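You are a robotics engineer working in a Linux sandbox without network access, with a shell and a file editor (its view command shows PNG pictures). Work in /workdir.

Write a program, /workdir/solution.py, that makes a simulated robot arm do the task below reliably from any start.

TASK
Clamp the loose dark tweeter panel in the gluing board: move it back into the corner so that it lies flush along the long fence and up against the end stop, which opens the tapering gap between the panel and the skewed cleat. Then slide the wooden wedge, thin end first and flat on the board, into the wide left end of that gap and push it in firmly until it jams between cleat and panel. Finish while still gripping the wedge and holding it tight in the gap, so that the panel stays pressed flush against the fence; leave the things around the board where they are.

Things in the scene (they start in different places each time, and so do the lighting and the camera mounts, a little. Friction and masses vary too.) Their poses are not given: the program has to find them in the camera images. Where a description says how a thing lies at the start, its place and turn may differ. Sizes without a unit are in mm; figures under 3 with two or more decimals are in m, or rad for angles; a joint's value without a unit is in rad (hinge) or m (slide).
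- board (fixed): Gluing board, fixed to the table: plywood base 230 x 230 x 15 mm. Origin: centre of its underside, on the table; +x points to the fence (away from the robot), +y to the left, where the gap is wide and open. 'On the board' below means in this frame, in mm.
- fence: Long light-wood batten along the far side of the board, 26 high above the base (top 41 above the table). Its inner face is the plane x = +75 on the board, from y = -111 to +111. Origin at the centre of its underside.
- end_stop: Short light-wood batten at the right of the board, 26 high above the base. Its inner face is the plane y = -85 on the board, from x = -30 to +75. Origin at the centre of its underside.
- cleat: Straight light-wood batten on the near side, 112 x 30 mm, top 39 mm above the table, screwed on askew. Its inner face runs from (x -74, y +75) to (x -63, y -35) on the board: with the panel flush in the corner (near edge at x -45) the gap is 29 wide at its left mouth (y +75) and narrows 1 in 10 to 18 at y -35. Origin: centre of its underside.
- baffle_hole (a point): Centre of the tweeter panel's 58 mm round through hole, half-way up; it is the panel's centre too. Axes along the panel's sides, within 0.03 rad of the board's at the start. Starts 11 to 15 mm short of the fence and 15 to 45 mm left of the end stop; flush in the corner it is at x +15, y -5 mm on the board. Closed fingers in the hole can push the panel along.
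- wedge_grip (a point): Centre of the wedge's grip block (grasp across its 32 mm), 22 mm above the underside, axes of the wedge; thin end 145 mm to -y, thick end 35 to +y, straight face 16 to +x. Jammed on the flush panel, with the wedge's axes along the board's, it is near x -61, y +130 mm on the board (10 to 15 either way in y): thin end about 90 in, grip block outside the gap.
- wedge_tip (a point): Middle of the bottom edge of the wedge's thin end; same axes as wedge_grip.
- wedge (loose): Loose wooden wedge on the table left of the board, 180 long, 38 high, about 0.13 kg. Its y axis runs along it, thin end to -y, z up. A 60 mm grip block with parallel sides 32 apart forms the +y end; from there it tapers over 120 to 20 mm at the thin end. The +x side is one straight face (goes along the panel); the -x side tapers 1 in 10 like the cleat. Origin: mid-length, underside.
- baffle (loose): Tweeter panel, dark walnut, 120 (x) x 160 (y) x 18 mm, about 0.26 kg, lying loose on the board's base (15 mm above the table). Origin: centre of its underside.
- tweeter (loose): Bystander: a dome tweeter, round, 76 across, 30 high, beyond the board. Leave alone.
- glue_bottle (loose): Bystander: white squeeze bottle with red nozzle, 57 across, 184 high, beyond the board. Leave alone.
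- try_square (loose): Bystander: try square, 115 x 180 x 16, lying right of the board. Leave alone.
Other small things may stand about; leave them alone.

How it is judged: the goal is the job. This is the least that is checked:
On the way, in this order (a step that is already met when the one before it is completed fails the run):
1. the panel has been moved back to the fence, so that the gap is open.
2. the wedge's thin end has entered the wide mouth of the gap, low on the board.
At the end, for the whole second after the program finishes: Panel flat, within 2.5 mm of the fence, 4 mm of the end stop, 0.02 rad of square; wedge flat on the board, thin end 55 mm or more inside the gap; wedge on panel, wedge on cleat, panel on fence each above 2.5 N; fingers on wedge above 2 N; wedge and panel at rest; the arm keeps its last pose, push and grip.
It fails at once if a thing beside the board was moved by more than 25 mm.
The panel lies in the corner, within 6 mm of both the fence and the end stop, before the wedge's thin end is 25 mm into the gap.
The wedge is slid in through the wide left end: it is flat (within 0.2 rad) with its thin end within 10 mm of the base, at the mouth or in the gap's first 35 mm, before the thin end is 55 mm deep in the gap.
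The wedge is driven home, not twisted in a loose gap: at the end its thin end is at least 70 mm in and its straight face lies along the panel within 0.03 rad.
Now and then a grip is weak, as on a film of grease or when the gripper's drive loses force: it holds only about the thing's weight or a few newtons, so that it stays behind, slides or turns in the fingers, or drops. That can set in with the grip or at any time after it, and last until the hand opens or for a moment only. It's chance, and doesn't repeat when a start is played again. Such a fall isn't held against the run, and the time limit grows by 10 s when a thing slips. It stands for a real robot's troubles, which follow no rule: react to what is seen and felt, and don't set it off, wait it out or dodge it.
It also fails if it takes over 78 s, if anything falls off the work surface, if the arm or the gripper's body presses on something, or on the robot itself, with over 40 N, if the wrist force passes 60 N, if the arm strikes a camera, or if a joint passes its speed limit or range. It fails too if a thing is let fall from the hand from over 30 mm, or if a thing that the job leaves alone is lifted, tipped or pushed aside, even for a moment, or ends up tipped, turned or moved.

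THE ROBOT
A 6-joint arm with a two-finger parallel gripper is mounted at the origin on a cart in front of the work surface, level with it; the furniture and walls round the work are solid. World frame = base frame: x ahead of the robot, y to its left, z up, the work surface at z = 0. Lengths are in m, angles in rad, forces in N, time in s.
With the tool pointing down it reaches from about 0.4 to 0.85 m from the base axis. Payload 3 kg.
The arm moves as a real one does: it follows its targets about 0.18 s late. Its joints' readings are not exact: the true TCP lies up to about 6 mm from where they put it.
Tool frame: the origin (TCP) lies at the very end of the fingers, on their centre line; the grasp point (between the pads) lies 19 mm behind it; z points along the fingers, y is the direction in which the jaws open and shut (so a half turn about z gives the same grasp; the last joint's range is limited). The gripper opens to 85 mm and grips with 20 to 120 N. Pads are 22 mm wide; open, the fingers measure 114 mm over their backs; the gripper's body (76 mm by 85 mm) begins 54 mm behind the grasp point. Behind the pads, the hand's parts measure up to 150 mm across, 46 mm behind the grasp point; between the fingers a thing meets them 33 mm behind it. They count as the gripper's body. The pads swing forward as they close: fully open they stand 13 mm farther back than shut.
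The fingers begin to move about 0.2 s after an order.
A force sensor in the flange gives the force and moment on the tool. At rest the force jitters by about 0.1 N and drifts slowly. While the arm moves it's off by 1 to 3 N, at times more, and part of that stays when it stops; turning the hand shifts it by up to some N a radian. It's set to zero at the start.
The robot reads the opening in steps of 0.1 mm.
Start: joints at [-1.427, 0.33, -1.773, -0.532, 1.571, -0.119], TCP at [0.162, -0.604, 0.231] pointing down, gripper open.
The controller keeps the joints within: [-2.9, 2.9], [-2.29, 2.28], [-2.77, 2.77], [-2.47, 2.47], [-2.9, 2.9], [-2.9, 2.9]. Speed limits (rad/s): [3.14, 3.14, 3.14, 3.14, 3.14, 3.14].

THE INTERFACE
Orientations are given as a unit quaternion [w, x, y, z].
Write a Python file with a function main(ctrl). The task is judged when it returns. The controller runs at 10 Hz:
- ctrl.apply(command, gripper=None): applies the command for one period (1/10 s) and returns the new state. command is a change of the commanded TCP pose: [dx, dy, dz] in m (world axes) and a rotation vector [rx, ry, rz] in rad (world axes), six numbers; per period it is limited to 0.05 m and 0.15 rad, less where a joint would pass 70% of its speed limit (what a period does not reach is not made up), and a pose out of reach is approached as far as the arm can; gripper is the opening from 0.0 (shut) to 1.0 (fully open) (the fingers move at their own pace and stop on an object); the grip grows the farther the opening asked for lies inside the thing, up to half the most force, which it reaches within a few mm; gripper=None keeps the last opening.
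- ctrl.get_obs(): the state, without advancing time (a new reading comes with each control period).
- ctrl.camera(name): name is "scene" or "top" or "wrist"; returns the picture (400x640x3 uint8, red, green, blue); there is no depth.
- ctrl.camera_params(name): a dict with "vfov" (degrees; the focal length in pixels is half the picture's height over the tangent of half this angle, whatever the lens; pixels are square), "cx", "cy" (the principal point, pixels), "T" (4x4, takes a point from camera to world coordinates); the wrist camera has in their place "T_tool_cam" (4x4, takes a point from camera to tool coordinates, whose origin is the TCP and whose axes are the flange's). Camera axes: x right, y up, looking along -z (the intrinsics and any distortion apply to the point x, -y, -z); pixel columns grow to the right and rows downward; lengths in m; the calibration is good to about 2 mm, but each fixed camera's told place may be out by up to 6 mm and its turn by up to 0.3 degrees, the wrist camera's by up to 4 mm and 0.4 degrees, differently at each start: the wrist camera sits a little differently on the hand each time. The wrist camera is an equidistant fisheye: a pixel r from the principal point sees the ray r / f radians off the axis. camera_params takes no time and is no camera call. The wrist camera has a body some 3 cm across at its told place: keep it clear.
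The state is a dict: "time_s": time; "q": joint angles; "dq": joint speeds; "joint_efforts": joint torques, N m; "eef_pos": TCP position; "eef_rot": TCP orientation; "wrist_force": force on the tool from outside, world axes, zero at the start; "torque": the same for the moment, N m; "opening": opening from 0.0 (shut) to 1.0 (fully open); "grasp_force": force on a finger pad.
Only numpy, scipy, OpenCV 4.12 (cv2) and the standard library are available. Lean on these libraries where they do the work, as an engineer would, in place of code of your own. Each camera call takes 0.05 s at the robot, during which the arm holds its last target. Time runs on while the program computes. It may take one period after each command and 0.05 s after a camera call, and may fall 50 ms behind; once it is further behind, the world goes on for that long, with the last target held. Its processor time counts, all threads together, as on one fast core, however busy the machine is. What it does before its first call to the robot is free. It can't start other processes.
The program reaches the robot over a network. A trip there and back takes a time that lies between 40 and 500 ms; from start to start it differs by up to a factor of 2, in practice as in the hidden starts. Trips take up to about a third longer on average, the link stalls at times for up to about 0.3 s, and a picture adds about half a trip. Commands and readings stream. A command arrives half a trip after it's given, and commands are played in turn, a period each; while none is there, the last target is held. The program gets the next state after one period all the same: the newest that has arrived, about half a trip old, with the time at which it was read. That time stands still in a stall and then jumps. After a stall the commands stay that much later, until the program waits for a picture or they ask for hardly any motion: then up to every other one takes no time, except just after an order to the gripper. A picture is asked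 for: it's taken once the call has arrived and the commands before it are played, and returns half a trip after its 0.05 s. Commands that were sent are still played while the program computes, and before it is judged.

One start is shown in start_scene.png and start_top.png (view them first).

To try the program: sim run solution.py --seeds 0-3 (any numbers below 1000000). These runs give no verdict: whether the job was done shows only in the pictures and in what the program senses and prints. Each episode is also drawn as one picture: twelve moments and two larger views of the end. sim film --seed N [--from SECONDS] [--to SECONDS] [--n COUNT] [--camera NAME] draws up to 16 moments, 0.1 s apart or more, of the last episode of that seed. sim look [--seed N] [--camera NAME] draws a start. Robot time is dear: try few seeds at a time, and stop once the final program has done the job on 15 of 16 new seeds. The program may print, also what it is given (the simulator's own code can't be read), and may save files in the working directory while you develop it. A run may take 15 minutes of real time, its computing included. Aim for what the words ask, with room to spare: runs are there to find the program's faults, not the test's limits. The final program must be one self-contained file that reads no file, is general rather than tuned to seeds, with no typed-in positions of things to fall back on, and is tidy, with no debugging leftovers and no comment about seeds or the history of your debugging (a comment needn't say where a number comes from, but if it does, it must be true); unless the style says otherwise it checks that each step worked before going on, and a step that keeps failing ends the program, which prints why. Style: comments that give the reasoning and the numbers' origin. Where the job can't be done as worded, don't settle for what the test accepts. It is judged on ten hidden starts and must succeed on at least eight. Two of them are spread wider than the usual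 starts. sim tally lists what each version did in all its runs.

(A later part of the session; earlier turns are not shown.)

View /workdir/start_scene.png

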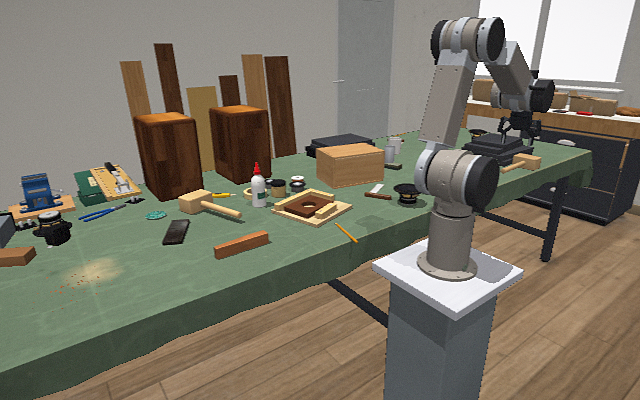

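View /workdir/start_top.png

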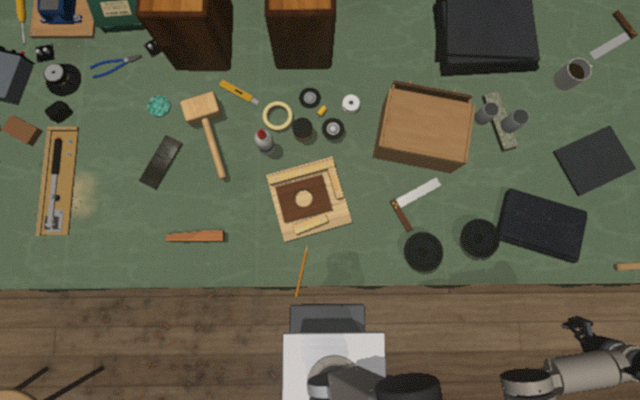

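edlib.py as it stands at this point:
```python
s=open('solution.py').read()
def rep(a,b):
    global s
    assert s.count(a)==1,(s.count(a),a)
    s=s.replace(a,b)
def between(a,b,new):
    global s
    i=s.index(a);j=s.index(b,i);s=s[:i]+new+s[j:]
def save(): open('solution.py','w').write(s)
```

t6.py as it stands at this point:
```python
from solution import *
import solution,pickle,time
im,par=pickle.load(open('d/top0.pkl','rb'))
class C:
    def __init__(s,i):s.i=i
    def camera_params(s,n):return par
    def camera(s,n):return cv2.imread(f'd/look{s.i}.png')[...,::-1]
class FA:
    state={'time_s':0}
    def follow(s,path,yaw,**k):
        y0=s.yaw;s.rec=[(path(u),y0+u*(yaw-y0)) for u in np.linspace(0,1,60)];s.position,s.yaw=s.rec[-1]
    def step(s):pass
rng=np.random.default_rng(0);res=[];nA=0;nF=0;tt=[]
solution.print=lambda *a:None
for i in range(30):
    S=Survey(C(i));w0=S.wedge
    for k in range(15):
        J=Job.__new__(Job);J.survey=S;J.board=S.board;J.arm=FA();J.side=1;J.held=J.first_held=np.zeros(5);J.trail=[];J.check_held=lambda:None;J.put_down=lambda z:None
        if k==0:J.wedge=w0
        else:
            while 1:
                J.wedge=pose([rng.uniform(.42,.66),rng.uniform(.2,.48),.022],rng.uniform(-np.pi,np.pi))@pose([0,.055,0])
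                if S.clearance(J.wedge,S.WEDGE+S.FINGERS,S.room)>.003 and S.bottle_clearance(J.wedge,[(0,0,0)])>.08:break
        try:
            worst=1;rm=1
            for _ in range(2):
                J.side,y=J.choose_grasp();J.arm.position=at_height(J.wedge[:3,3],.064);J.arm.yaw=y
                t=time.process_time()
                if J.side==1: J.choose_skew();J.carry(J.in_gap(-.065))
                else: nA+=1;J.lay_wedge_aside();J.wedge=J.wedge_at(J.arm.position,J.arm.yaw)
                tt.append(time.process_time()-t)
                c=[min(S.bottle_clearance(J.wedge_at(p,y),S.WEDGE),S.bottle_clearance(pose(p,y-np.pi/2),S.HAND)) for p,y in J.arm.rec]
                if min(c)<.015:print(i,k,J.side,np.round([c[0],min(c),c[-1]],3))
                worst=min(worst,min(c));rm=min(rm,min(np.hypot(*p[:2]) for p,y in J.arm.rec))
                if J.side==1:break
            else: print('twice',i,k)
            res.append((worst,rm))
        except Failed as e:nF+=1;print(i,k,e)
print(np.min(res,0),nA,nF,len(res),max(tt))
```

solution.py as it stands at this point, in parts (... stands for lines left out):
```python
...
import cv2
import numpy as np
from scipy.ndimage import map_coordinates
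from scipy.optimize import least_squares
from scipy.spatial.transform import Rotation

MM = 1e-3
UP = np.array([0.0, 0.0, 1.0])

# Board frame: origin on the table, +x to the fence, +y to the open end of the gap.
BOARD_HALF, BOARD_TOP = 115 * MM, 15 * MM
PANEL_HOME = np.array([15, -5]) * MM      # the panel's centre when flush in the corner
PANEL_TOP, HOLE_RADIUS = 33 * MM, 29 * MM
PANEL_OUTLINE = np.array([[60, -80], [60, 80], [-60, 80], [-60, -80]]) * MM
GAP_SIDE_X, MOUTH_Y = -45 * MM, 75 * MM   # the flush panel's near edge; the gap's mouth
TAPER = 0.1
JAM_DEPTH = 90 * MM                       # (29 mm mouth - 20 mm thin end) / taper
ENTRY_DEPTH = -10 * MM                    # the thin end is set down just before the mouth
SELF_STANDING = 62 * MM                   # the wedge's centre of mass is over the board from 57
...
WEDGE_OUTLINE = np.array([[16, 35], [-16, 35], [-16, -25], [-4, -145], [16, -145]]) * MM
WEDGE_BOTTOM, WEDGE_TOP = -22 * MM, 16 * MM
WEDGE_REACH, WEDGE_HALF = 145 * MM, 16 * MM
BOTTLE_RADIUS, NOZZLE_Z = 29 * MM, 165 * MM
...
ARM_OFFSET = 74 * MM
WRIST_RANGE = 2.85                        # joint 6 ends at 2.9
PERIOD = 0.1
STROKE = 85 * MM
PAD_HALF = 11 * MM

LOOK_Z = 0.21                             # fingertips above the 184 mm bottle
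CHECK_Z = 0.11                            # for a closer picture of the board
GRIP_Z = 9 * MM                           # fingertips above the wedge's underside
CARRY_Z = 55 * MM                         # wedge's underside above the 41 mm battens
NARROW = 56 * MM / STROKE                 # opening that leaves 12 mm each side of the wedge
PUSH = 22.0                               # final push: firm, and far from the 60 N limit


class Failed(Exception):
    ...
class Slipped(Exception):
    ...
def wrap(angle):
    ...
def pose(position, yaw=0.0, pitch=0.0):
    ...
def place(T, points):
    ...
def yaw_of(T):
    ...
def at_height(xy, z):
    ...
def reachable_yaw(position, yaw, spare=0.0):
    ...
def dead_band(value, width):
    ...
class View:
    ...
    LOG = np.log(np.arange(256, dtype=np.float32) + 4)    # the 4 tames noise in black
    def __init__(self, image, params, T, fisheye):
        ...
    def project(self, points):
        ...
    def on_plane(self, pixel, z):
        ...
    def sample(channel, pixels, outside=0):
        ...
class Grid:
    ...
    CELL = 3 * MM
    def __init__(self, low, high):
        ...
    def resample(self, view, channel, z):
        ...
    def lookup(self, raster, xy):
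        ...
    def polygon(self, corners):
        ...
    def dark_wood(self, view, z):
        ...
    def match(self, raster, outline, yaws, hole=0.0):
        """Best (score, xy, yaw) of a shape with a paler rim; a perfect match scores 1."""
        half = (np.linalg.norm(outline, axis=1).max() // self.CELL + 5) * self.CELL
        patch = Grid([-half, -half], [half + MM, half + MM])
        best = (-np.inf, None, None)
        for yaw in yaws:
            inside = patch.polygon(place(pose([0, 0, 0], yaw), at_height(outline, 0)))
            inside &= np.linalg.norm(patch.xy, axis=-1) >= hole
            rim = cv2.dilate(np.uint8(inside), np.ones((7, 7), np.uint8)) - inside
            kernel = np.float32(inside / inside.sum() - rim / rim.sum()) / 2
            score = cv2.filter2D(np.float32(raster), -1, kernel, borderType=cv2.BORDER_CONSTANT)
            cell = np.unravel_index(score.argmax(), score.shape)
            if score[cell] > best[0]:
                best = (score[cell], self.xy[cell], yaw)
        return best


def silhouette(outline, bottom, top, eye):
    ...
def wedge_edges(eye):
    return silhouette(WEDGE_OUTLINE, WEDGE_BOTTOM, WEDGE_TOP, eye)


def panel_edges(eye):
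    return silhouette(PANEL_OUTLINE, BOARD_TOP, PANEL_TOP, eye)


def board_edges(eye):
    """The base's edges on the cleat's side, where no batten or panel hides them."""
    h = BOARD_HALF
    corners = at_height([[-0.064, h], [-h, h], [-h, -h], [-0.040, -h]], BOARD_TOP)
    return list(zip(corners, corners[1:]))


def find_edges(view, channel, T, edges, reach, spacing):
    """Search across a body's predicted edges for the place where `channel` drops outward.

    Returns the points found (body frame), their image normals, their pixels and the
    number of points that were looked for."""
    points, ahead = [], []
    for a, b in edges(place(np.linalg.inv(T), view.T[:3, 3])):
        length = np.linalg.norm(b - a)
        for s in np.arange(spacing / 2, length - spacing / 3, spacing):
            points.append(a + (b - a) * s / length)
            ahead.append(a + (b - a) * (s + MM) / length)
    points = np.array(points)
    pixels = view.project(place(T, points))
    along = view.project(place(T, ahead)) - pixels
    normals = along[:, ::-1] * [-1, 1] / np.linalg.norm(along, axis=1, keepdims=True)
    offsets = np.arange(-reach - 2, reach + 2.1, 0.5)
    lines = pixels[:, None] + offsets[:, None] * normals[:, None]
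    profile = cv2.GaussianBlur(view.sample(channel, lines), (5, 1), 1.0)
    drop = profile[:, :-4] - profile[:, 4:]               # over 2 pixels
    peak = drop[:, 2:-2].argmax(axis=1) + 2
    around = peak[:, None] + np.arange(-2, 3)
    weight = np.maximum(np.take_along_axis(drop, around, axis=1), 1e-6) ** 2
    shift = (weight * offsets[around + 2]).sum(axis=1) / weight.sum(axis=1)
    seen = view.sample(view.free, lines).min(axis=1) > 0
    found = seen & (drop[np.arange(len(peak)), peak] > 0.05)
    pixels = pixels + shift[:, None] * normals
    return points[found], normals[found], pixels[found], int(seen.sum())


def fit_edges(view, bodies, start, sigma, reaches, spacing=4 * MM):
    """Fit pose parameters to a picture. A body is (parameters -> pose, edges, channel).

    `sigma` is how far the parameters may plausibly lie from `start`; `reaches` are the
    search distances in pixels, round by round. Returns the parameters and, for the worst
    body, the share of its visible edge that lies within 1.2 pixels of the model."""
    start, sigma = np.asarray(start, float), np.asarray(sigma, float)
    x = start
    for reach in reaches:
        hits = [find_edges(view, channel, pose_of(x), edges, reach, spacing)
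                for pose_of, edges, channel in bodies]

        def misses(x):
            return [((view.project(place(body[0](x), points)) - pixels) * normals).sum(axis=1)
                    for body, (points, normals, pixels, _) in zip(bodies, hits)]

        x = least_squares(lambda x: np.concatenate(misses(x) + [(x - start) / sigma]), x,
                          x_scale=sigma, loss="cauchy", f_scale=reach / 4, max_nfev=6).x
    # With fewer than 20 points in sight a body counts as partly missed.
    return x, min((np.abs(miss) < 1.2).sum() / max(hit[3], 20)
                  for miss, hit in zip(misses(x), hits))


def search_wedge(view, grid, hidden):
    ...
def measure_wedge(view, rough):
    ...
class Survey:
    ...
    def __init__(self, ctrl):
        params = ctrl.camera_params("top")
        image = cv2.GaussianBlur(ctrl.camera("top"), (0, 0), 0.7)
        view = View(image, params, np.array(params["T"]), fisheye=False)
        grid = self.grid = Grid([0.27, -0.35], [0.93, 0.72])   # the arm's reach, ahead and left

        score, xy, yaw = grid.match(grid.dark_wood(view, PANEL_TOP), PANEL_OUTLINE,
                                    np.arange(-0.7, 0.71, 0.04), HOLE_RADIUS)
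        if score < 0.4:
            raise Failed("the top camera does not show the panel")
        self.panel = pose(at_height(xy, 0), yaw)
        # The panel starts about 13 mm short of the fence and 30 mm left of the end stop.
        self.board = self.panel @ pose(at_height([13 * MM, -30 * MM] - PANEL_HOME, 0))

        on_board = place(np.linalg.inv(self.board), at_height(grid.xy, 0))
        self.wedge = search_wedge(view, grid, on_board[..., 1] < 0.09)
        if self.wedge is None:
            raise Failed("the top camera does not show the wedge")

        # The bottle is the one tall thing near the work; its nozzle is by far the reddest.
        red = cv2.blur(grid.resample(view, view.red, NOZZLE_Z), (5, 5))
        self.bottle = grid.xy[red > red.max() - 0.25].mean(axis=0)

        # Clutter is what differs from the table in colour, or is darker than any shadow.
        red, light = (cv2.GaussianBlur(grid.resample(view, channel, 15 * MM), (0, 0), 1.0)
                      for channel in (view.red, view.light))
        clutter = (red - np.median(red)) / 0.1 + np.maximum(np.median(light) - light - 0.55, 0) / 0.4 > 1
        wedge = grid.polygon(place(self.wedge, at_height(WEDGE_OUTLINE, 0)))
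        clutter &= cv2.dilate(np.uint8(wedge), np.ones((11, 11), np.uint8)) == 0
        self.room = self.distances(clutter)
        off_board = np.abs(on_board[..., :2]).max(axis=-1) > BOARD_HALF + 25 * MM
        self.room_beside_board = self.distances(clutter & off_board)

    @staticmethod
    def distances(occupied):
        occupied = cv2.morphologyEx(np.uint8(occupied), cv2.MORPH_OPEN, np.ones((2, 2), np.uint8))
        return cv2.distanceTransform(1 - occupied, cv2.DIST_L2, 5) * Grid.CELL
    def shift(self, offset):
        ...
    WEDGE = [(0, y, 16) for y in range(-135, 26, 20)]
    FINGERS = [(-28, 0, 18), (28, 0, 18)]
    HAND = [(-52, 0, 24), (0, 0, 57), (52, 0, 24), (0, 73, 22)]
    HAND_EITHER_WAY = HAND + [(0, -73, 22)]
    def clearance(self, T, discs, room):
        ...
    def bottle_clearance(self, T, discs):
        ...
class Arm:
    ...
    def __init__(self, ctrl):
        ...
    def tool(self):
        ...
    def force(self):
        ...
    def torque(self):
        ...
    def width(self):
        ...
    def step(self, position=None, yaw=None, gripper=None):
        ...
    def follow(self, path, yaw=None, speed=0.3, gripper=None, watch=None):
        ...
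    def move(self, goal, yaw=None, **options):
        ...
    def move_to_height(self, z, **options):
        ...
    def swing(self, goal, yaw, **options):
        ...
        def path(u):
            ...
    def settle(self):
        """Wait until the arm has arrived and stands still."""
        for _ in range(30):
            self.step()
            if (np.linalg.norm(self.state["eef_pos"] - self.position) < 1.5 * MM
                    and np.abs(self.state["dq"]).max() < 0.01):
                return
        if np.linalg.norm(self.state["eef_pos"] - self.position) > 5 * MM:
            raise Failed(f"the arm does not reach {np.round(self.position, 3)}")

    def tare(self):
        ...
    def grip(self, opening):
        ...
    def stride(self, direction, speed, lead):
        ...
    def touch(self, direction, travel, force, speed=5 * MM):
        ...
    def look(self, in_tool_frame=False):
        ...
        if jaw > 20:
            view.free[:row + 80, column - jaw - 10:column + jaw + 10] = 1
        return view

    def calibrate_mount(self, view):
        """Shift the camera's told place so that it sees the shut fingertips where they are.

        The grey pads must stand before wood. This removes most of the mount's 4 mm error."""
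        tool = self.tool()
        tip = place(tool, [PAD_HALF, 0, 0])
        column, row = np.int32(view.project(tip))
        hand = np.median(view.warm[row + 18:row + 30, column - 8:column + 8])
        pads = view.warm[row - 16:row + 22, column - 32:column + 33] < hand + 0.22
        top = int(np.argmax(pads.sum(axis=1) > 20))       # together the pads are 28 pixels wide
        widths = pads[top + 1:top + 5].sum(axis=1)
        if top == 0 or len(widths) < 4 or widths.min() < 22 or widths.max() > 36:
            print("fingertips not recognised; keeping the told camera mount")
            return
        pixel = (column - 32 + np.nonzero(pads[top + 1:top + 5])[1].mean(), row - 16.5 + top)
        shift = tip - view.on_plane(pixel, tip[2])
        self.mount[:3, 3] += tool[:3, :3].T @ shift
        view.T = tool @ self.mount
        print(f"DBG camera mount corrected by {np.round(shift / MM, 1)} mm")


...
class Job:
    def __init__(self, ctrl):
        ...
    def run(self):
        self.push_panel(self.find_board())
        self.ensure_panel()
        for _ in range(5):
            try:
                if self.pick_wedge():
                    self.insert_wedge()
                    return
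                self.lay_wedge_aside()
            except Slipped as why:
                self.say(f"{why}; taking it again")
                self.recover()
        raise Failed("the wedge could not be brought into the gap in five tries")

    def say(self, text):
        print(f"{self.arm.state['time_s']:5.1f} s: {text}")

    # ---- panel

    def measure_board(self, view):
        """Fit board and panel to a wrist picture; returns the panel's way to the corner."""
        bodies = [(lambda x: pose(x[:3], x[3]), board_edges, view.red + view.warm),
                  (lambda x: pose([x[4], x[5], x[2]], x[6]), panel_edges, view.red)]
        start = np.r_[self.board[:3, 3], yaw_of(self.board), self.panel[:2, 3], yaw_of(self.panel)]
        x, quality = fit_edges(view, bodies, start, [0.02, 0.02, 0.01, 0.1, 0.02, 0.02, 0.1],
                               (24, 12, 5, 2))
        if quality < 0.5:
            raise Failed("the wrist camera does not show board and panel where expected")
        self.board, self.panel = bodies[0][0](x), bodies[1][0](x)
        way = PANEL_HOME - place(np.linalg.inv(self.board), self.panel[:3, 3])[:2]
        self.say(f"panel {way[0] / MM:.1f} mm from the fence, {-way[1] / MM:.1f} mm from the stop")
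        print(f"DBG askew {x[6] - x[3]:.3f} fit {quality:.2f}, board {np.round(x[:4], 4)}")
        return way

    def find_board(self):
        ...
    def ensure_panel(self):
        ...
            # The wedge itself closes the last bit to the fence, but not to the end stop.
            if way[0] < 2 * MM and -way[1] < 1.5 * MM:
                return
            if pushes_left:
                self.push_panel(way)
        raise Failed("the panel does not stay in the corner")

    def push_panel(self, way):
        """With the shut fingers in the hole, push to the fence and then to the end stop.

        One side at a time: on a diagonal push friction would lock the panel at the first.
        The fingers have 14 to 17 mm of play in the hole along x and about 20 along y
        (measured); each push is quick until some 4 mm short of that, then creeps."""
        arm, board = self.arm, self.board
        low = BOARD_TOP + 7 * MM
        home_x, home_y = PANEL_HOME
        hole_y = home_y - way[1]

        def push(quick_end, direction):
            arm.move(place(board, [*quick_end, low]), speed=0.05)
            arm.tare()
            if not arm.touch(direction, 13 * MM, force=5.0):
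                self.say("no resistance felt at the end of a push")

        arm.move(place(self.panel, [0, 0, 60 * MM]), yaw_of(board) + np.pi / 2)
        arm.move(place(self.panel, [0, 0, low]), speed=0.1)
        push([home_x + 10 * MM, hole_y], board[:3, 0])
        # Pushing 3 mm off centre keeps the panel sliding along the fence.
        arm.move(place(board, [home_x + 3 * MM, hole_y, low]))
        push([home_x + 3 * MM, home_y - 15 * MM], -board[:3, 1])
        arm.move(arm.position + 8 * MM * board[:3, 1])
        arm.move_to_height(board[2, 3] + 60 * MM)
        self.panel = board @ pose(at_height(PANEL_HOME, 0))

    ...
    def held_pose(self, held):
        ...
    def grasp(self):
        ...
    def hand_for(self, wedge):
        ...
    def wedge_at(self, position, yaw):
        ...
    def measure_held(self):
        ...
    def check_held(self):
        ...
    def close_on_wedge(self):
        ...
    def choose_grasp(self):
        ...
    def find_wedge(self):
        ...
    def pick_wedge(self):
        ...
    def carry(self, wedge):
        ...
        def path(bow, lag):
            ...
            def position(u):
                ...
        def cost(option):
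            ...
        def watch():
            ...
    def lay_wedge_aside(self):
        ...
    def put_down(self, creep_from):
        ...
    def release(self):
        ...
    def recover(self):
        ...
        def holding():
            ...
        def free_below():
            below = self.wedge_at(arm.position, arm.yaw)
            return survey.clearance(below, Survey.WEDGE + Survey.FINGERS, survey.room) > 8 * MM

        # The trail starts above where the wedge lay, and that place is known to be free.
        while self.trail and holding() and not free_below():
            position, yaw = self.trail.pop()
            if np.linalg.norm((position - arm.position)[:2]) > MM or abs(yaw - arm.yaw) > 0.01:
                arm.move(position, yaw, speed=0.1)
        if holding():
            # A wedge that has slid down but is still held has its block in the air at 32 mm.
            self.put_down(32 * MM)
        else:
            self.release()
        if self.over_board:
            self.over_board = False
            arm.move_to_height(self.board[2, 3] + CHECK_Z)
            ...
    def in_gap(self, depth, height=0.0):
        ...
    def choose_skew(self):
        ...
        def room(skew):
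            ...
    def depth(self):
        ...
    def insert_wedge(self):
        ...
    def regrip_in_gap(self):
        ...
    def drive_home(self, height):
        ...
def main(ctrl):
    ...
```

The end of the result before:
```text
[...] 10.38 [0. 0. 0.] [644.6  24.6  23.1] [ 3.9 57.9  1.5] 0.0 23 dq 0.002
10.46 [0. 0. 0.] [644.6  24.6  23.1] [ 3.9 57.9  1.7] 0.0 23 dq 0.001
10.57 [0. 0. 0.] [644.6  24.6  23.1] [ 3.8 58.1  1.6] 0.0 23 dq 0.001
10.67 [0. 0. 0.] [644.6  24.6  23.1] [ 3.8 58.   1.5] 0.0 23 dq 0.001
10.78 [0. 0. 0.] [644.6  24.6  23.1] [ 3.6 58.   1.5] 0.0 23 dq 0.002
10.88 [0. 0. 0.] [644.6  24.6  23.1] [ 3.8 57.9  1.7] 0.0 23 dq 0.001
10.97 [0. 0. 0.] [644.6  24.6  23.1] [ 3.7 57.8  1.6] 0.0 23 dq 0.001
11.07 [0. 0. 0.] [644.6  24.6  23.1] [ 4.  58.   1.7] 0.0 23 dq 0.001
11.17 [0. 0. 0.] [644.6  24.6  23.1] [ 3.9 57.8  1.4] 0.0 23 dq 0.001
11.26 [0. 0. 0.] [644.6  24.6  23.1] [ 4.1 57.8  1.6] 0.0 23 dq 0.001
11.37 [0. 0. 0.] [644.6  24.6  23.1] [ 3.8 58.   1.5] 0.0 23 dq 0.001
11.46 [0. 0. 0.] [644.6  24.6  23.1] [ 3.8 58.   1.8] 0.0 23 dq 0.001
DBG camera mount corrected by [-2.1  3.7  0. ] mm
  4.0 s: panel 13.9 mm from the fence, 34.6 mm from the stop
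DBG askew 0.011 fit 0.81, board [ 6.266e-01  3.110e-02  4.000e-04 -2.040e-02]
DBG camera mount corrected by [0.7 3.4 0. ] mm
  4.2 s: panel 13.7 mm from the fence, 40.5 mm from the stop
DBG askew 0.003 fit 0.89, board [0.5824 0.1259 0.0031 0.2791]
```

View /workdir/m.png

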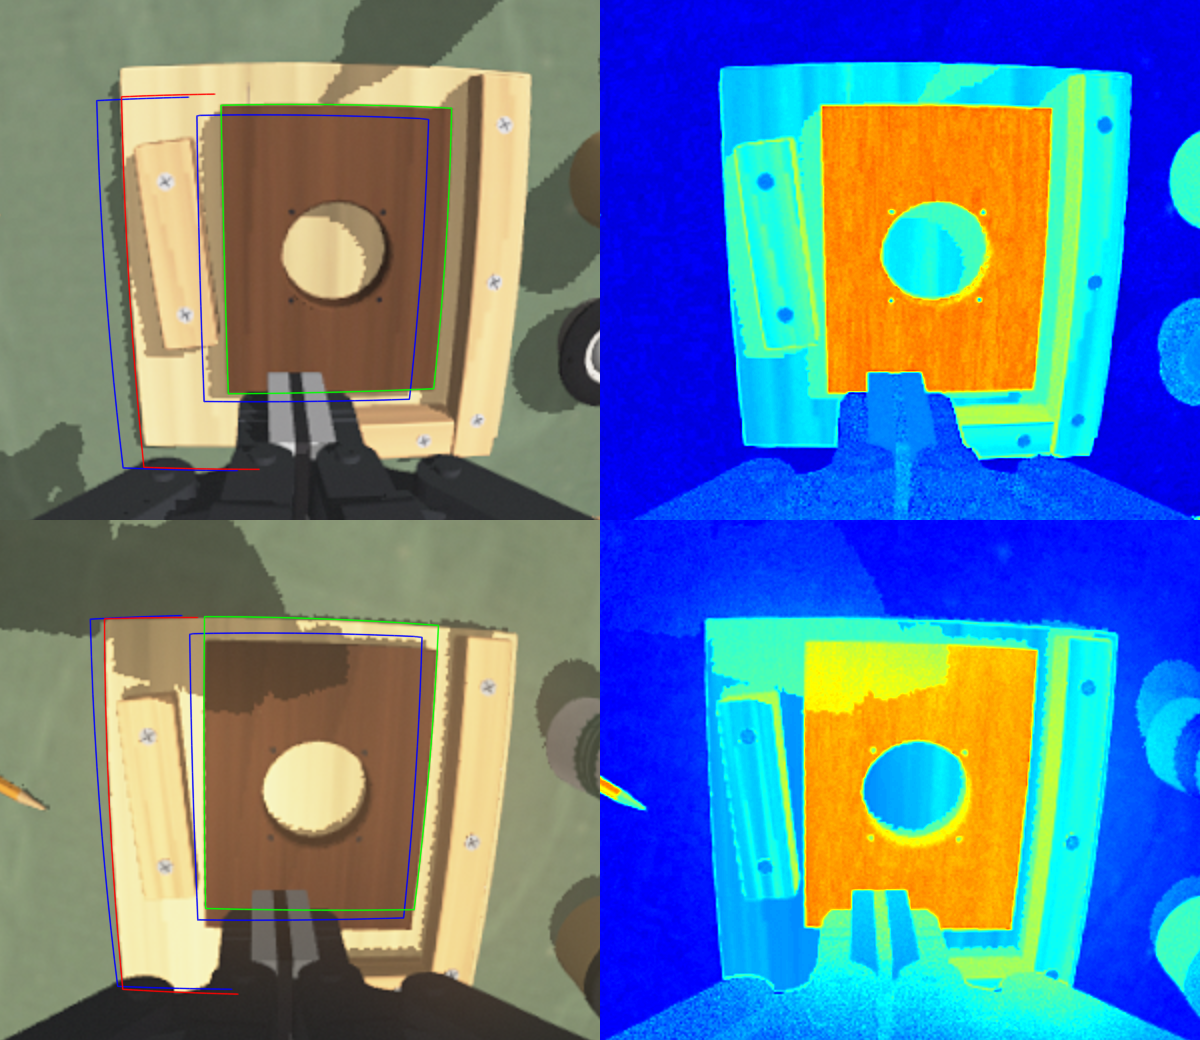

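```bash
cd /workdir; cat > ed4.py <<'E'
from edlib import *
between("def board_edges(eye):","def find_edges",'''def hole_edges(eye):
    angles = -np.arange(0, 2 * np.pi, np.pi / 14)         # clockwise: the wood is outside
    rim = HOLE_RADIUS * np.c_[np.cos(angles), np.sin(angles)]
    return silhouette(rim, BOARD_TOP, PANEL_TOP, eye)


def base_edge(start, end):
    """One stretch of the edge of the board's base, its ends given in mm."""
    return lambda eye: [tuple(at_height(np.array([start, end]) * MM, BOARD_TOP))]


# The stretches on the cleat's side, which no batten or panel hides.
BASE_LEFT = base_edge((-64, 115), (-115, 115))
BASE_NEAR = base_edge((-115, 115), (-115, -115))
BASE_RIGHT = base_edge((-115, -115), (-40, -115))


''')
rep('''    # With fewer than 20 points in sight a body counts as partly missed.
    return x, min((np.abs(miss) < 1.2).sum() / max(hit[3], 20)''','''    # With fewer than 12 points in sight a body counts as partly missed.
    return x, min((np.abs(miss) < 1.2).sum() / max(hit[3], 12)''')
rep("borderType=cv2.BORDER_CONSTANT","borderType=cv2.BORDER_REPLICATE")
rep('''"""Best (score, xy, yaw) of a shape with a paler rim; a perfect match scores 1."""''','''"""Best (score, xy, yaw) of a shape; the score is half its contrast to a 9 mm rim."""''')
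rep("PANEL_HOME = np","BOARD_OUTLINE = np.array([[1, -1], [1, 1], [-1, 1], [-1, -1]]) * BOARD_HALF\nPANEL_HOME = np")
rep("CHECK_Z = 0.11  ","OVERVIEW_Z = 0.25                         # the whole board fits in the wrist picture\nCHECK_Z = 0.11  ")
rep('''        self.room_beside_board = self.distances(clutter & off_board)

    @staticmethod
    def distances(occupied):
        occupied = cv2.morphologyEx(np.uint8(occupied), cv2.MORPH_OPEN, np.ones((2, 2), np.uint8))
''','''        # What looks under 18 mm wide, like a pencil, lies lower than the board's base.
        self.room_beside_board = self.distances(clutter & off_board, cells=6)

    @staticmethod
    def distances(occupied, cells=2):
        """Distance to the nearest occupied place, ignoring what is narrower than `cells`."""
        occupied = cv2.morphologyEx(np.uint8(occupied), cv2.MORPH_OPEN,
                                    np.ones((cells, cells), np.uint8))
''')
rep('''> 5 * MM:
            raise Failed(f"the arm does not reach {np.round(self.position, 3)}")''','''> 5 * MM:
            goal = self.position
            self.step(self.state["eef_pos"])              # stop pressing on what is in the way
            raise Failed(f"the arm does not reach {np.round(goal, 3)}")''')
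between("        hand = np.median(view.warm","        shift = tip -",'''        window = view.warm[row - 18:row + 22, column - 32:column + 33]
        pads = window < (np.percentile(window, 5) + np.median(window[:3])) / 2
        top = int(np.argmax(pads.sum(axis=1) > 16))
        columns = np.nonzero(pads[top + 1:top + 5].sum(axis=0) > 2)[0]
        if top == 0 or len(columns) == 0 or not 23 < np.ptp(columns) < 33:    # 14 mm: 28 pixels
            print("fingertips not recognised; keeping the told camera mount")
            return
        pixel = (column - 32 + (columns[0] + columns[-1]) / 2, row - 18.5 + top)
''')
rep("The grey pads must stand before wood.","The grey pads must stand before the panel.")
rep("        self.push_panel(self.find_board())\n        self.ensure_panel()","        self.seat_panel()")
between("    def measure_board(self","    def push_panel",'''    def measure_board(self, view, base_edges=(BASE_LEFT, BASE_NEAR)):
        """Refine the poses of board and panel; False unless every edge is where it should be."""
        def board(x):
            return pose(x[:3], x[3])

        def panel(x):
            return pose([x[4], x[5], x[2]], x[6])

        wood = view.red + view.warm
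        bodies = [(board, edges, wood) for edges in base_edges]
        bodies += [(panel, edges, view.red) for edges in (panel_edges, hole_edges)]
        start = np.r_[self.board[:3, 3], yaw_of(self.board), self.panel[:2, 3], yaw_of(self.panel)]
        x, quality = fit_edges(view, bodies, start, [0.02, 0.02, 0.01, 0.1, 0.02, 0.02, 0.1],
                               (10, 5, 3, 2), spacing=3 * MM)
        if quality > 0.5:
            self.board, self.panel = board(x), panel(x)
        print(f"DBG askew {x[6] - x[3]:.3f} fit {quality:.2f}, board {np.round(x[:4], 4)} {np.round(self.panel_gaps() / MM, 1)}")
        return quality > 0.5

    def panel_gaps(self):
        """The panel's distances from the fence and from the end stop."""
        return (PANEL_HOME - place(np.linalg.inv(self.board), self.panel[:3, 3])[:2]) * [1, -1]

    def find_board(self):
        """Find board and panel by their whole shapes from high up, then confirm from nearer.

        All work on the board is done at the yaw of the insertion, so that what is left of
        the camera's error is the same for the board and for the wedge in the hand."""
        arm, yaw = self.arm, yaw_of(self.panel)
        arm.swing(place(self.board, [-20 * MM, -68 * MM, OVERVIEW_Z]), yaw + np.pi / 2, gripper=0.0)
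        arm.settle()
        view = arm.look()
        grid = Grid(self.board[:2, 3] - 0.19, self.board[:2, 3] + 0.19)
        yaws = yaw + np.arange(-0.12, 0.13, 0.02)
        _, xy, yaw = grid.match(grid.resample(view, view.red, PANEL_TOP), PANEL_OUTLINE, yaws,
                                HOLE_RADIUS)
        self.panel = pose(at_height(xy, 0), yaw)
        _, xy, yaw = grid.match(grid.resample(view, view.red + view.warm, BOARD_TOP),
                                BOARD_OUTLINE, yaws)
        self.board = pose(at_height(xy, 0), yaw)
        if not self.measure_board(view, (BASE_LEFT, BASE_NEAR, BASE_RIGHT)):
            raise Failed("the wrist camera does not show the board and the panel")

        # From here the fingertips are seen against the panel, between its hole and its edge.
        arm.move(place(self.panel, [-10 * MM, -32 * MM, CHECK_Z]), yaw_of(self.board) + np.pi / 2)
        arm.settle()
        view = arm.look()
        correction = pose(arm.calibrate_mount(view))
        self.board, self.panel = correction @ self.board, correction @ self.panel
        if not self.measure_board(view):
            raise Failed("the closer picture of the board does not agree with the first")

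    def panel_is_home(self):
        """Check from close above the gap that the panel lies in the corner."""
        self.arm.move(place(self.board, [-50 * MM, -15 * MM, CHECK_Z]),
                      yaw_of(self.board) + np.pi / 2, gripper=0.0)
        self.arm.settle()
        if not self.measure_board(self.arm.look()):
            self.find_board()
        fence, stop = self.panel_gaps()
        self.say(f"panel {fence / MM:.1f} mm from the fence, {stop / MM:.1f} mm from the end stop")
        # The wedge itself closes the last bit to the fence, but not to the end stop.
        return fence < 2 * MM and stop < 1.8 * MM

    def seat_panel(self):
        for _ in range(3):
            self.push_panel()
            if self.panel_is_home():
                return
        raise Failed("the panel does not stay in the corner")

''')
rep('''        self.seat_panel()
        for _ in range(5)''','''        self.find_board()
        error = self.panel[:2, 3] - self.survey.panel[:2, 3]
        self.survey.shift(error)
        self.wedge = pose(at_height(error, 0)) @ self.wedge
        self.seat_panel()
        for _ in range(5)''')
rep("def push_panel(self, way):","def push_panel(self):")
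rep("hole_y = home_y - way[1]","hole_y = home_y + self.panel_gaps()[1]")
rep("            self.ensure_panel()","            if not self.panel_is_home():\n                self.seat_panel()")
rep('''told camera mount")
            return
''','''told camera mount")
            return np.zeros(3)
''')
rep(''' 1)} mm")

''',''' 1)} mm")
        return shift

''')
rep("This removes most of the mount's 4 mm error.\"\"\"","This removes most of the mount's 4 mm\n        error. Returns the shift, in world axes.\"\"\"")
save()
E
python3 ed4.py; sed -i 's/if min(c)<.015:print(i,k,J.side,/if min(c)<.015:print(i,k,J.side,S.bottle,J.arm.rec[0],J.arm.rec[-1],/' t6.py; python3 t6.py;  cat solution.py rec.py > dev.py; sim run dev.py --seeds 11,8
```

```text
21 1 -1 [0.73731818 0.19477273] (array([0.60085933, 0.18887151, 0.064     ]), np.float64(0.3946572885313787)) (array([0.60085933, 0.18887151, 0.064     ]), np.float64(-0.4053427114686211)) [0.003 0.003 0.015]
21 1 1 [0.73731818 0.19477273] (array([0.60085933, 0.18887151, 0.064     ]), np.float64(2.736249942121172)) (array([0.5822452 , 0.29729554, 0.064     ]), np.float64(1.2707963267948972)) [0.015 0.015 0.084]
21 6 -1 [0.73731818 0.19477273] (array([0.58292682, 0.30903113, 0.064     ]), np.float64(0.13419900527709755)) (array([0.58292682, 0.30903113, 0.064     ]), np.float64(-0.6658009947229022)) [0.089 0.012 0.012]
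21 6 1 [0.73731818 0.19477273] (array([0.58292682, 0.30903113, 0.064     ]), np.float64(2.475791658866891)) (array([0.5822452 , 0.29729554, 0.064     ]), np.float64(1.2707963267948972)) [0.012 0.012 0.084]
21 11 -1 [0.73731818 0.19477273] (array([0.59998292, 0.2232962 , 0.064     ]), np.float64(0.531865773868474)) (array([0.55998292, 0.2232962 , 0.064     ]), np.float64(-0.2681342261315258)) [0.048 0.003 0.003]
21 11 1 [0.73731818 0.19477273] (array([0.55998292, 0.2232962 , 0.064     ]), np.float64(2.8734584274582673)) (array([0.5822452 , 0.29729554, 0.064     ]), np.float64(1.2707963267948972)) [0.003 0.003 0.084]
22 10 1 [0.705  0.2305] (array([0.57361332, 0.1876566 , 0.064     ]), np.float64(-2.4248100500182166)) (array([0.4730645, 0.3015331, 0.064    ]), np.float64(1.5907963267948966)) [0.01  0.01  0.141]
29 9 1 [0.728      0.24133333] (array([0.58307739, 0.35674328, 0.064     ]), np.float64(2.4202659187251854)) (array([0.52422343, 0.23232883, 0.064     ]), np.float64(1.4307963267948973)) [0.006 0.006 0.1  ]
[0.00250347 0.43188088] 40 0 450 0.06820297499999839
seed 11: ran (38.21 s, 0.56 s of it while the program computed)
  peaks (forces smoothed over 0.04 s; joint_speed as a share of its limit): {'wrist_N': 25.31, 'joint_speed': 0.3}
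  printed:
    tag 43297
    DBG askew -0.000 fit 0.79, board [ 6.286e-01  4.380e-02  6.000e-04 -1.160e-02] [13.9 18. ]
    DBG camera mount corrected by [-2.1  3.6  0. ] mm
    DBG askew 0.000 fit 0.81, board [ 0.6268  0.0469  0.001  -0.0118] [14.9 18.2]
    DBG askew 0.001 fit 0.60, board [ 0.6265  0.047   0.0017 -0.0105] [0.2 0.6]
     13.5 s: panel 0.2 mm from the fence, 0.6 mm from the end stop
    DBG wedge: [ 0.3946  0.3289  0.022   1.0143 -0.0032], fits [1.   0.45]
     19.6 s: wedge gripped
    DBG skew 0.0
    DBG touch [ 0.  0. -1.]
    DBG 33.4 d 78.5 goal 78.9 F -0.3 2.2 5.6 M [ 0.12 -0.03  0.  ] sh 0.0 h -0.9 turn 0.0001 held [ 0.1  0.9 -0.2  2.2 -7.9]
    DBG 33.9 d 82.3 goal 82.9 F -2.0 3.3 6.5 M [ 0.33  0.28 -0.01] sh 0.0 h -0.7 turn 0.0001 held [ 0.1  0.9 -0.2  2.2 -8.3]
    DBG 34.5 d 85.7 goal 86.6 F -3.5 5.4 5.6 M [0.81 0.46 0.25] sh -0.0 h -0.5 turn 0.0025 held [ 0.1  0.9 -0.2  3.  -8.4]
    DBG 35.2 d 88.7 goal 89.9 F 2.6 11.0 -0.3 M [ 1.86 -0.81  0.06] sh -0.1 h -0.5 turn 0.0086 held [ 0.1  0.9 -0.1  3.  -3.2]
    DBG 35.7 d 88.8 goal 91.8 F 4.0 19.4 0.4 M [ 3.2  -1.07 -0.14] sh -0.1 h -0.6 turn 0.0077 held [ 0.1  1.   0.   1.4 -1.6]
    DBG 35.8 d 88.8 goal 91.9 F 4.2 20.1 0.5 M [ 3.35 -1.1  -0.15] sh -0.1 h -0.6 turn 0.0074 held [ 0.1  1.   0.   1.4 -1.6]
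    DBG 35.9 d 88.8 goal 92.0 F 4.3 20.4 0.6 M [ 3.37 -1.1  -0.14] sh -0.1 h -0.6 turn 0.0070 held [ 0.1  1.   0.   1.4 -1.6]
    DBG 36.3 d 88.8 goal 92.1 F 2.4 21.7 0.7 M [ 3.58 -0.81 -0.11] sh -0.1 h -0.7 turn 0.0063 held [ 0.1  1.   0.   1.3 -2.3]
    DBG 36.8 d 88.8 goal 92.2 F 2.3 22.1 1.0 M [ 3.67 -0.79 -0.11] sh -0.1 h -0.8 turn 0.0055 held [ 0.1  1.  -0.   1.2 -3.1]
     36.8 s: wedge jammed 89 mm deep, held with 22 N
    held min [ 0.1  0.8 -0.5 -1.5 -8.4  1. ] 0.95 max [0.1 1.  0.2 3.  4.  1. ]
seed 8: ran (57.75 s, 0.72 s of it while the program computed)
  peaks (forces smoothed over 0.04 s; joint_speed as a share of its limit): {'wrist_N': 32.18, 'joint_speed': 0.57}
  printed:
    tag 41251
    DBG askew -0.004 fit 0.74, board [0.5953 0.1491 0.002  0.1807] [11.6 26.8]
    DBG camera mount corrected by [-0.3  2.5  0. ] mm
    DBG askew -0.005 fit 0.78, board [0.5951 0.1519 0.0027 0.1811] [12.5 27. ]
    DBG askew 0.001 fit 0.65, board [0.5949 0.1517 0.0037 0.1814] [0.3 0.3]
     14.7 s: panel 0.3 mm from the fence, 0.3 mm from the end stop
    DBG wedge: [ 0.3721  0.2767  0.0236  2.0757 -0.0064], fits [1.   0.48]
     20.8 s: wedge gripped
     22.0 s: laying the wedge down for a better grip
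    DBG wedge: [0.371  0.2742 0.0237 2.4774 0.0033], fits [1.  0.4]
     34.5 s: wedge gripped
    DBG skew 0.0
    DBG touch [ 0.   0.  -3.6]
    DBG 50.9 d 63.2 goal 64.5 F -4.4 2.2 3.8 M [ 0.27  0.76 -0.57] sh -0.0 h -3.1 turn 0.0000 held [ -0.4   0.7  -2.6   3.7 -25.5]
    DBG 51.0 d 64.3 goal 66.1 F -4.9 3.0 4.8 M [ 0.33  0.86 -0.64] sh -0.0 h -3.1 turn -0.0001 held [ -0.4   0.7  -2.6   3.7 -25.5]
    DBG 51.1 d 65.1 goal 67.6 F -5.8 3.5 5.2 M [ 0.36  0.91 -0.67] sh -0.1 h -3.1 turn -0.0003 held [ -0.4   0.7  -2.6   3.7 -25.5]
    DBG 51.2 d 66.0 goal 68.9 F -5.7 3.5 4.7 M [ 0.37  0.95 -0.69] sh -0.2 h -3.1 turn -0.0004 held [ -0.4   0.7  -2.6   3.7 -25.5]
    DBG 51.5 d 69.6 goal 70.2 F -5.8 3.5 5.9 M [ 0.41  1.03 -0.72] sh -0.2 h -3.1 turn -0.0005 held [ -0.4   0.7  -2.5   2.5 -27.9]
    DBG 51.6 d 70.4 goal 71.3 F -6.2 4.3 5.6 M [ 0.43  1.03 -0.71] sh -0.3 h -3.1 turn -0.0007 held [ -0.4   0.7  -2.5   2.5 -27.9]
    DBG 51.7 d 70.9 goal 72.3 F -5.7 4.1 5.2 M [ 0.43  1.02 -0.7 ] sh -0.4 h -3.0 turn -0.0007 held [ -0.4   0.7  -2.5   2.5 -27.9]
    DBG 51.8 d 71.5 goal 73.3 F -5.9 3.5 4.9 M [ 0.42  0.99 -0.7 ] sh -0.4 h -3.0 turn -0.0008 held [ -0.4   0.7  -2.5   2.5 -27.9]
    DBG 52.0 d 73.9 goal 74.2 F -5.1 3.2 5.2 M [ 0.39  0.9  -0.64] sh -0.5 h -3.0 turn -0.0009 held [ -0.3   0.7  -2.4   6.  -26.1]
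    DBG 52.1 d 74.5 goal 75.2 F -5.0 3.5 5.1 M [ 0.39  0.9  -0.63] sh -0.5 h -3.0 turn -0.0011 held [ -0.3   0.7  -2.4   6.  -26.1]
    DBG 52.2 d 74.9 goal 76.1 F -5.1 3.1 4.9 M [ 0.39  0.88 -0.62] sh -0.6 h -2.9 turn -0.0012 held [ -0.3   0.7  -2.4   6.  -26.1]
    DBG 52.3 d 75.5 goal 77.0 F -5.0 3.3 4.7 M [ 0.39  0.86 -0.62] sh -0.7 h -2.9 turn -0.0013 held [ -0.3   0.7  -2.4   6.  -26.1]
    DBG 52.6 d 77.7 goal 78.0 F -4.8 3.1 4.7 M [ 0.38  0.85 -0.59] sh -0.7 h -2.9 turn -0.0014 held [ -0.4   0.7  -2.5   5.  -24.6]
    DBG 52.7 d 78.3 goal 78.9 F -4.7 3.1 4.7 M [ 0.39  0.85 -0.59] sh -0.8 h -2.9 turn -0.0015 held [ -0.4   0.7  -2.5   5.  -24.6]
    DBG 52.8 d 78.6 goal 79.9 F -4.8 3.5 4.9 M [ 0.39  0.85 -0.59] sh -0.8 h -2.9 turn -0.0016 held [ -0.4   0.7  -2.5   5.  -24.6]
    DBG 52.9 d 79.3 goal 80.8 F -4.6 3.1 4.5 M [ 0.39  0.86 -0.58] sh -0.9 h -2.9 turn -0.0017 held [ -0.4   0.7  -2.5   5.  -24.6]
    DBG 53.3 d 81.9 goal 81.7 F -4.9 3.0 4.4 M [ 0.42  0.88 -0.58] sh -0.9 h -2.9 turn -0.0018 held [ -0.4   0.7  -2.4   5.  -24.6]
    DBG 53.4 d 82.2 goal 82.7 F -4.7 3.4 4.3 M [ 0.43  0.87 -0.56] sh -1.0 h -2.9 turn -0.0019 held [ -0.4   0.7  -2.4   5.  -24.6]
    DBG 53.5 d 82.5 goal 83.6 F -4.6 3.2 4.7 M [ 0.43  0.88 -0.57] sh -1.0 h -2.9 turn -0.0019 held [ -0.4   0.7  -2.4   5.  -24.6]
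    DBG 53.6 d 83.1 goal 84.6 F -5.0 3.2 4.6 M [ 0.44  0.89 -0.58] sh -1.0 h -2.9 turn -0.0020 held [ -0.4   0.7  -2.4   5.  -24.6]
    DBG 53.8 d 85.2 goal 85.5 F -5.4 3.3 4.8 M [ 0.46  0.92 -0.58] sh -1.1 h -2.9 turn -0.0020 held [ -0.4   0.7  -2.5   3.7 -24.3]
    DBG 53.9 d 85.7 goal 86.4 F -5.5 2.8 5.0 M [ 0.47  0.92 -0.58] sh -1.2 h -2.9 turn -0.0020 held [ -0.4   0.7  -2.5   3.7 -24.3]
    DBG 54.0 d 86.1 goal 87.4 F -5.4 3.2 4.7 M [ 0.47  0.91 -0.58] sh -1.2 h -2.8 turn -0.0020 held [ -0.4   0.7  -2.5   3.7 -24.3]
    DBG 54.1 d 86.8 goal 88.3 F -5.3 3.2 4.5 M [ 0.46  0.9  -0.57] sh -1.3 h -2.8 turn -0.0020 held [ -0.4   0.7  -2.5   3.7 -24.3]
    DBG 54.4 d 88.5 goal 89.3 F -2.5 9.5 1.9 M [ 1.66  0.25 -0.66] sh -1.3 h -2.8 turn -0.0020 held [ -0.4   0.7  -2.5   2.8 -22. ]
    DBG 55.0 d 89.1 goal 91.4 F -1.6 17.5 1.5 M [ 2.99 -0.17 -0.74] sh -1.3 h -2.9 turn -0.0034 held [ -0.4   0.8  -2.5   3.5 -22.9]
    DBG 55.5 d 89.2 goal 92.1 F -2.7 21.0 2.6 M [ 3.56  0.02 -0.68] sh -1.3 h -3.0 turn -0.0050 held [ -0.5   0.8  -2.6   1.8 -22.3]
    DBG 56.1 d 89.2 goal 92.2 F -3.2 22.1 3.0 M [ 3.76  0.14 -0.69] sh -1.4 h -3.0 turn -0.0059 held [ -0.5   0.8  -2.5   1.5 -23.5]
    DBG 56.4 d 89.2 goal 92.2 F -3.6 22.2 3.3 M [ 3.76  0.14 -0.69] sh -1.4 h -3.0 turn -0.0062 held [ -0.5   0.8  -2.5   1.1 -24.5]
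     56.4 s: wedge jammed 89 mm deep, held with 22 N
    held min [ -0.5   0.6  -3.3   0.3 -37.1   1. ] 0.96 max [ 0.5  1.4 -2.1 10.5 -4.   1. ]
seed 8 drawn, picture: /workdir/pics/film_12_8.png
seed 11 drawn, picture: /workdir/pics/film_12_11.png
2 run
```

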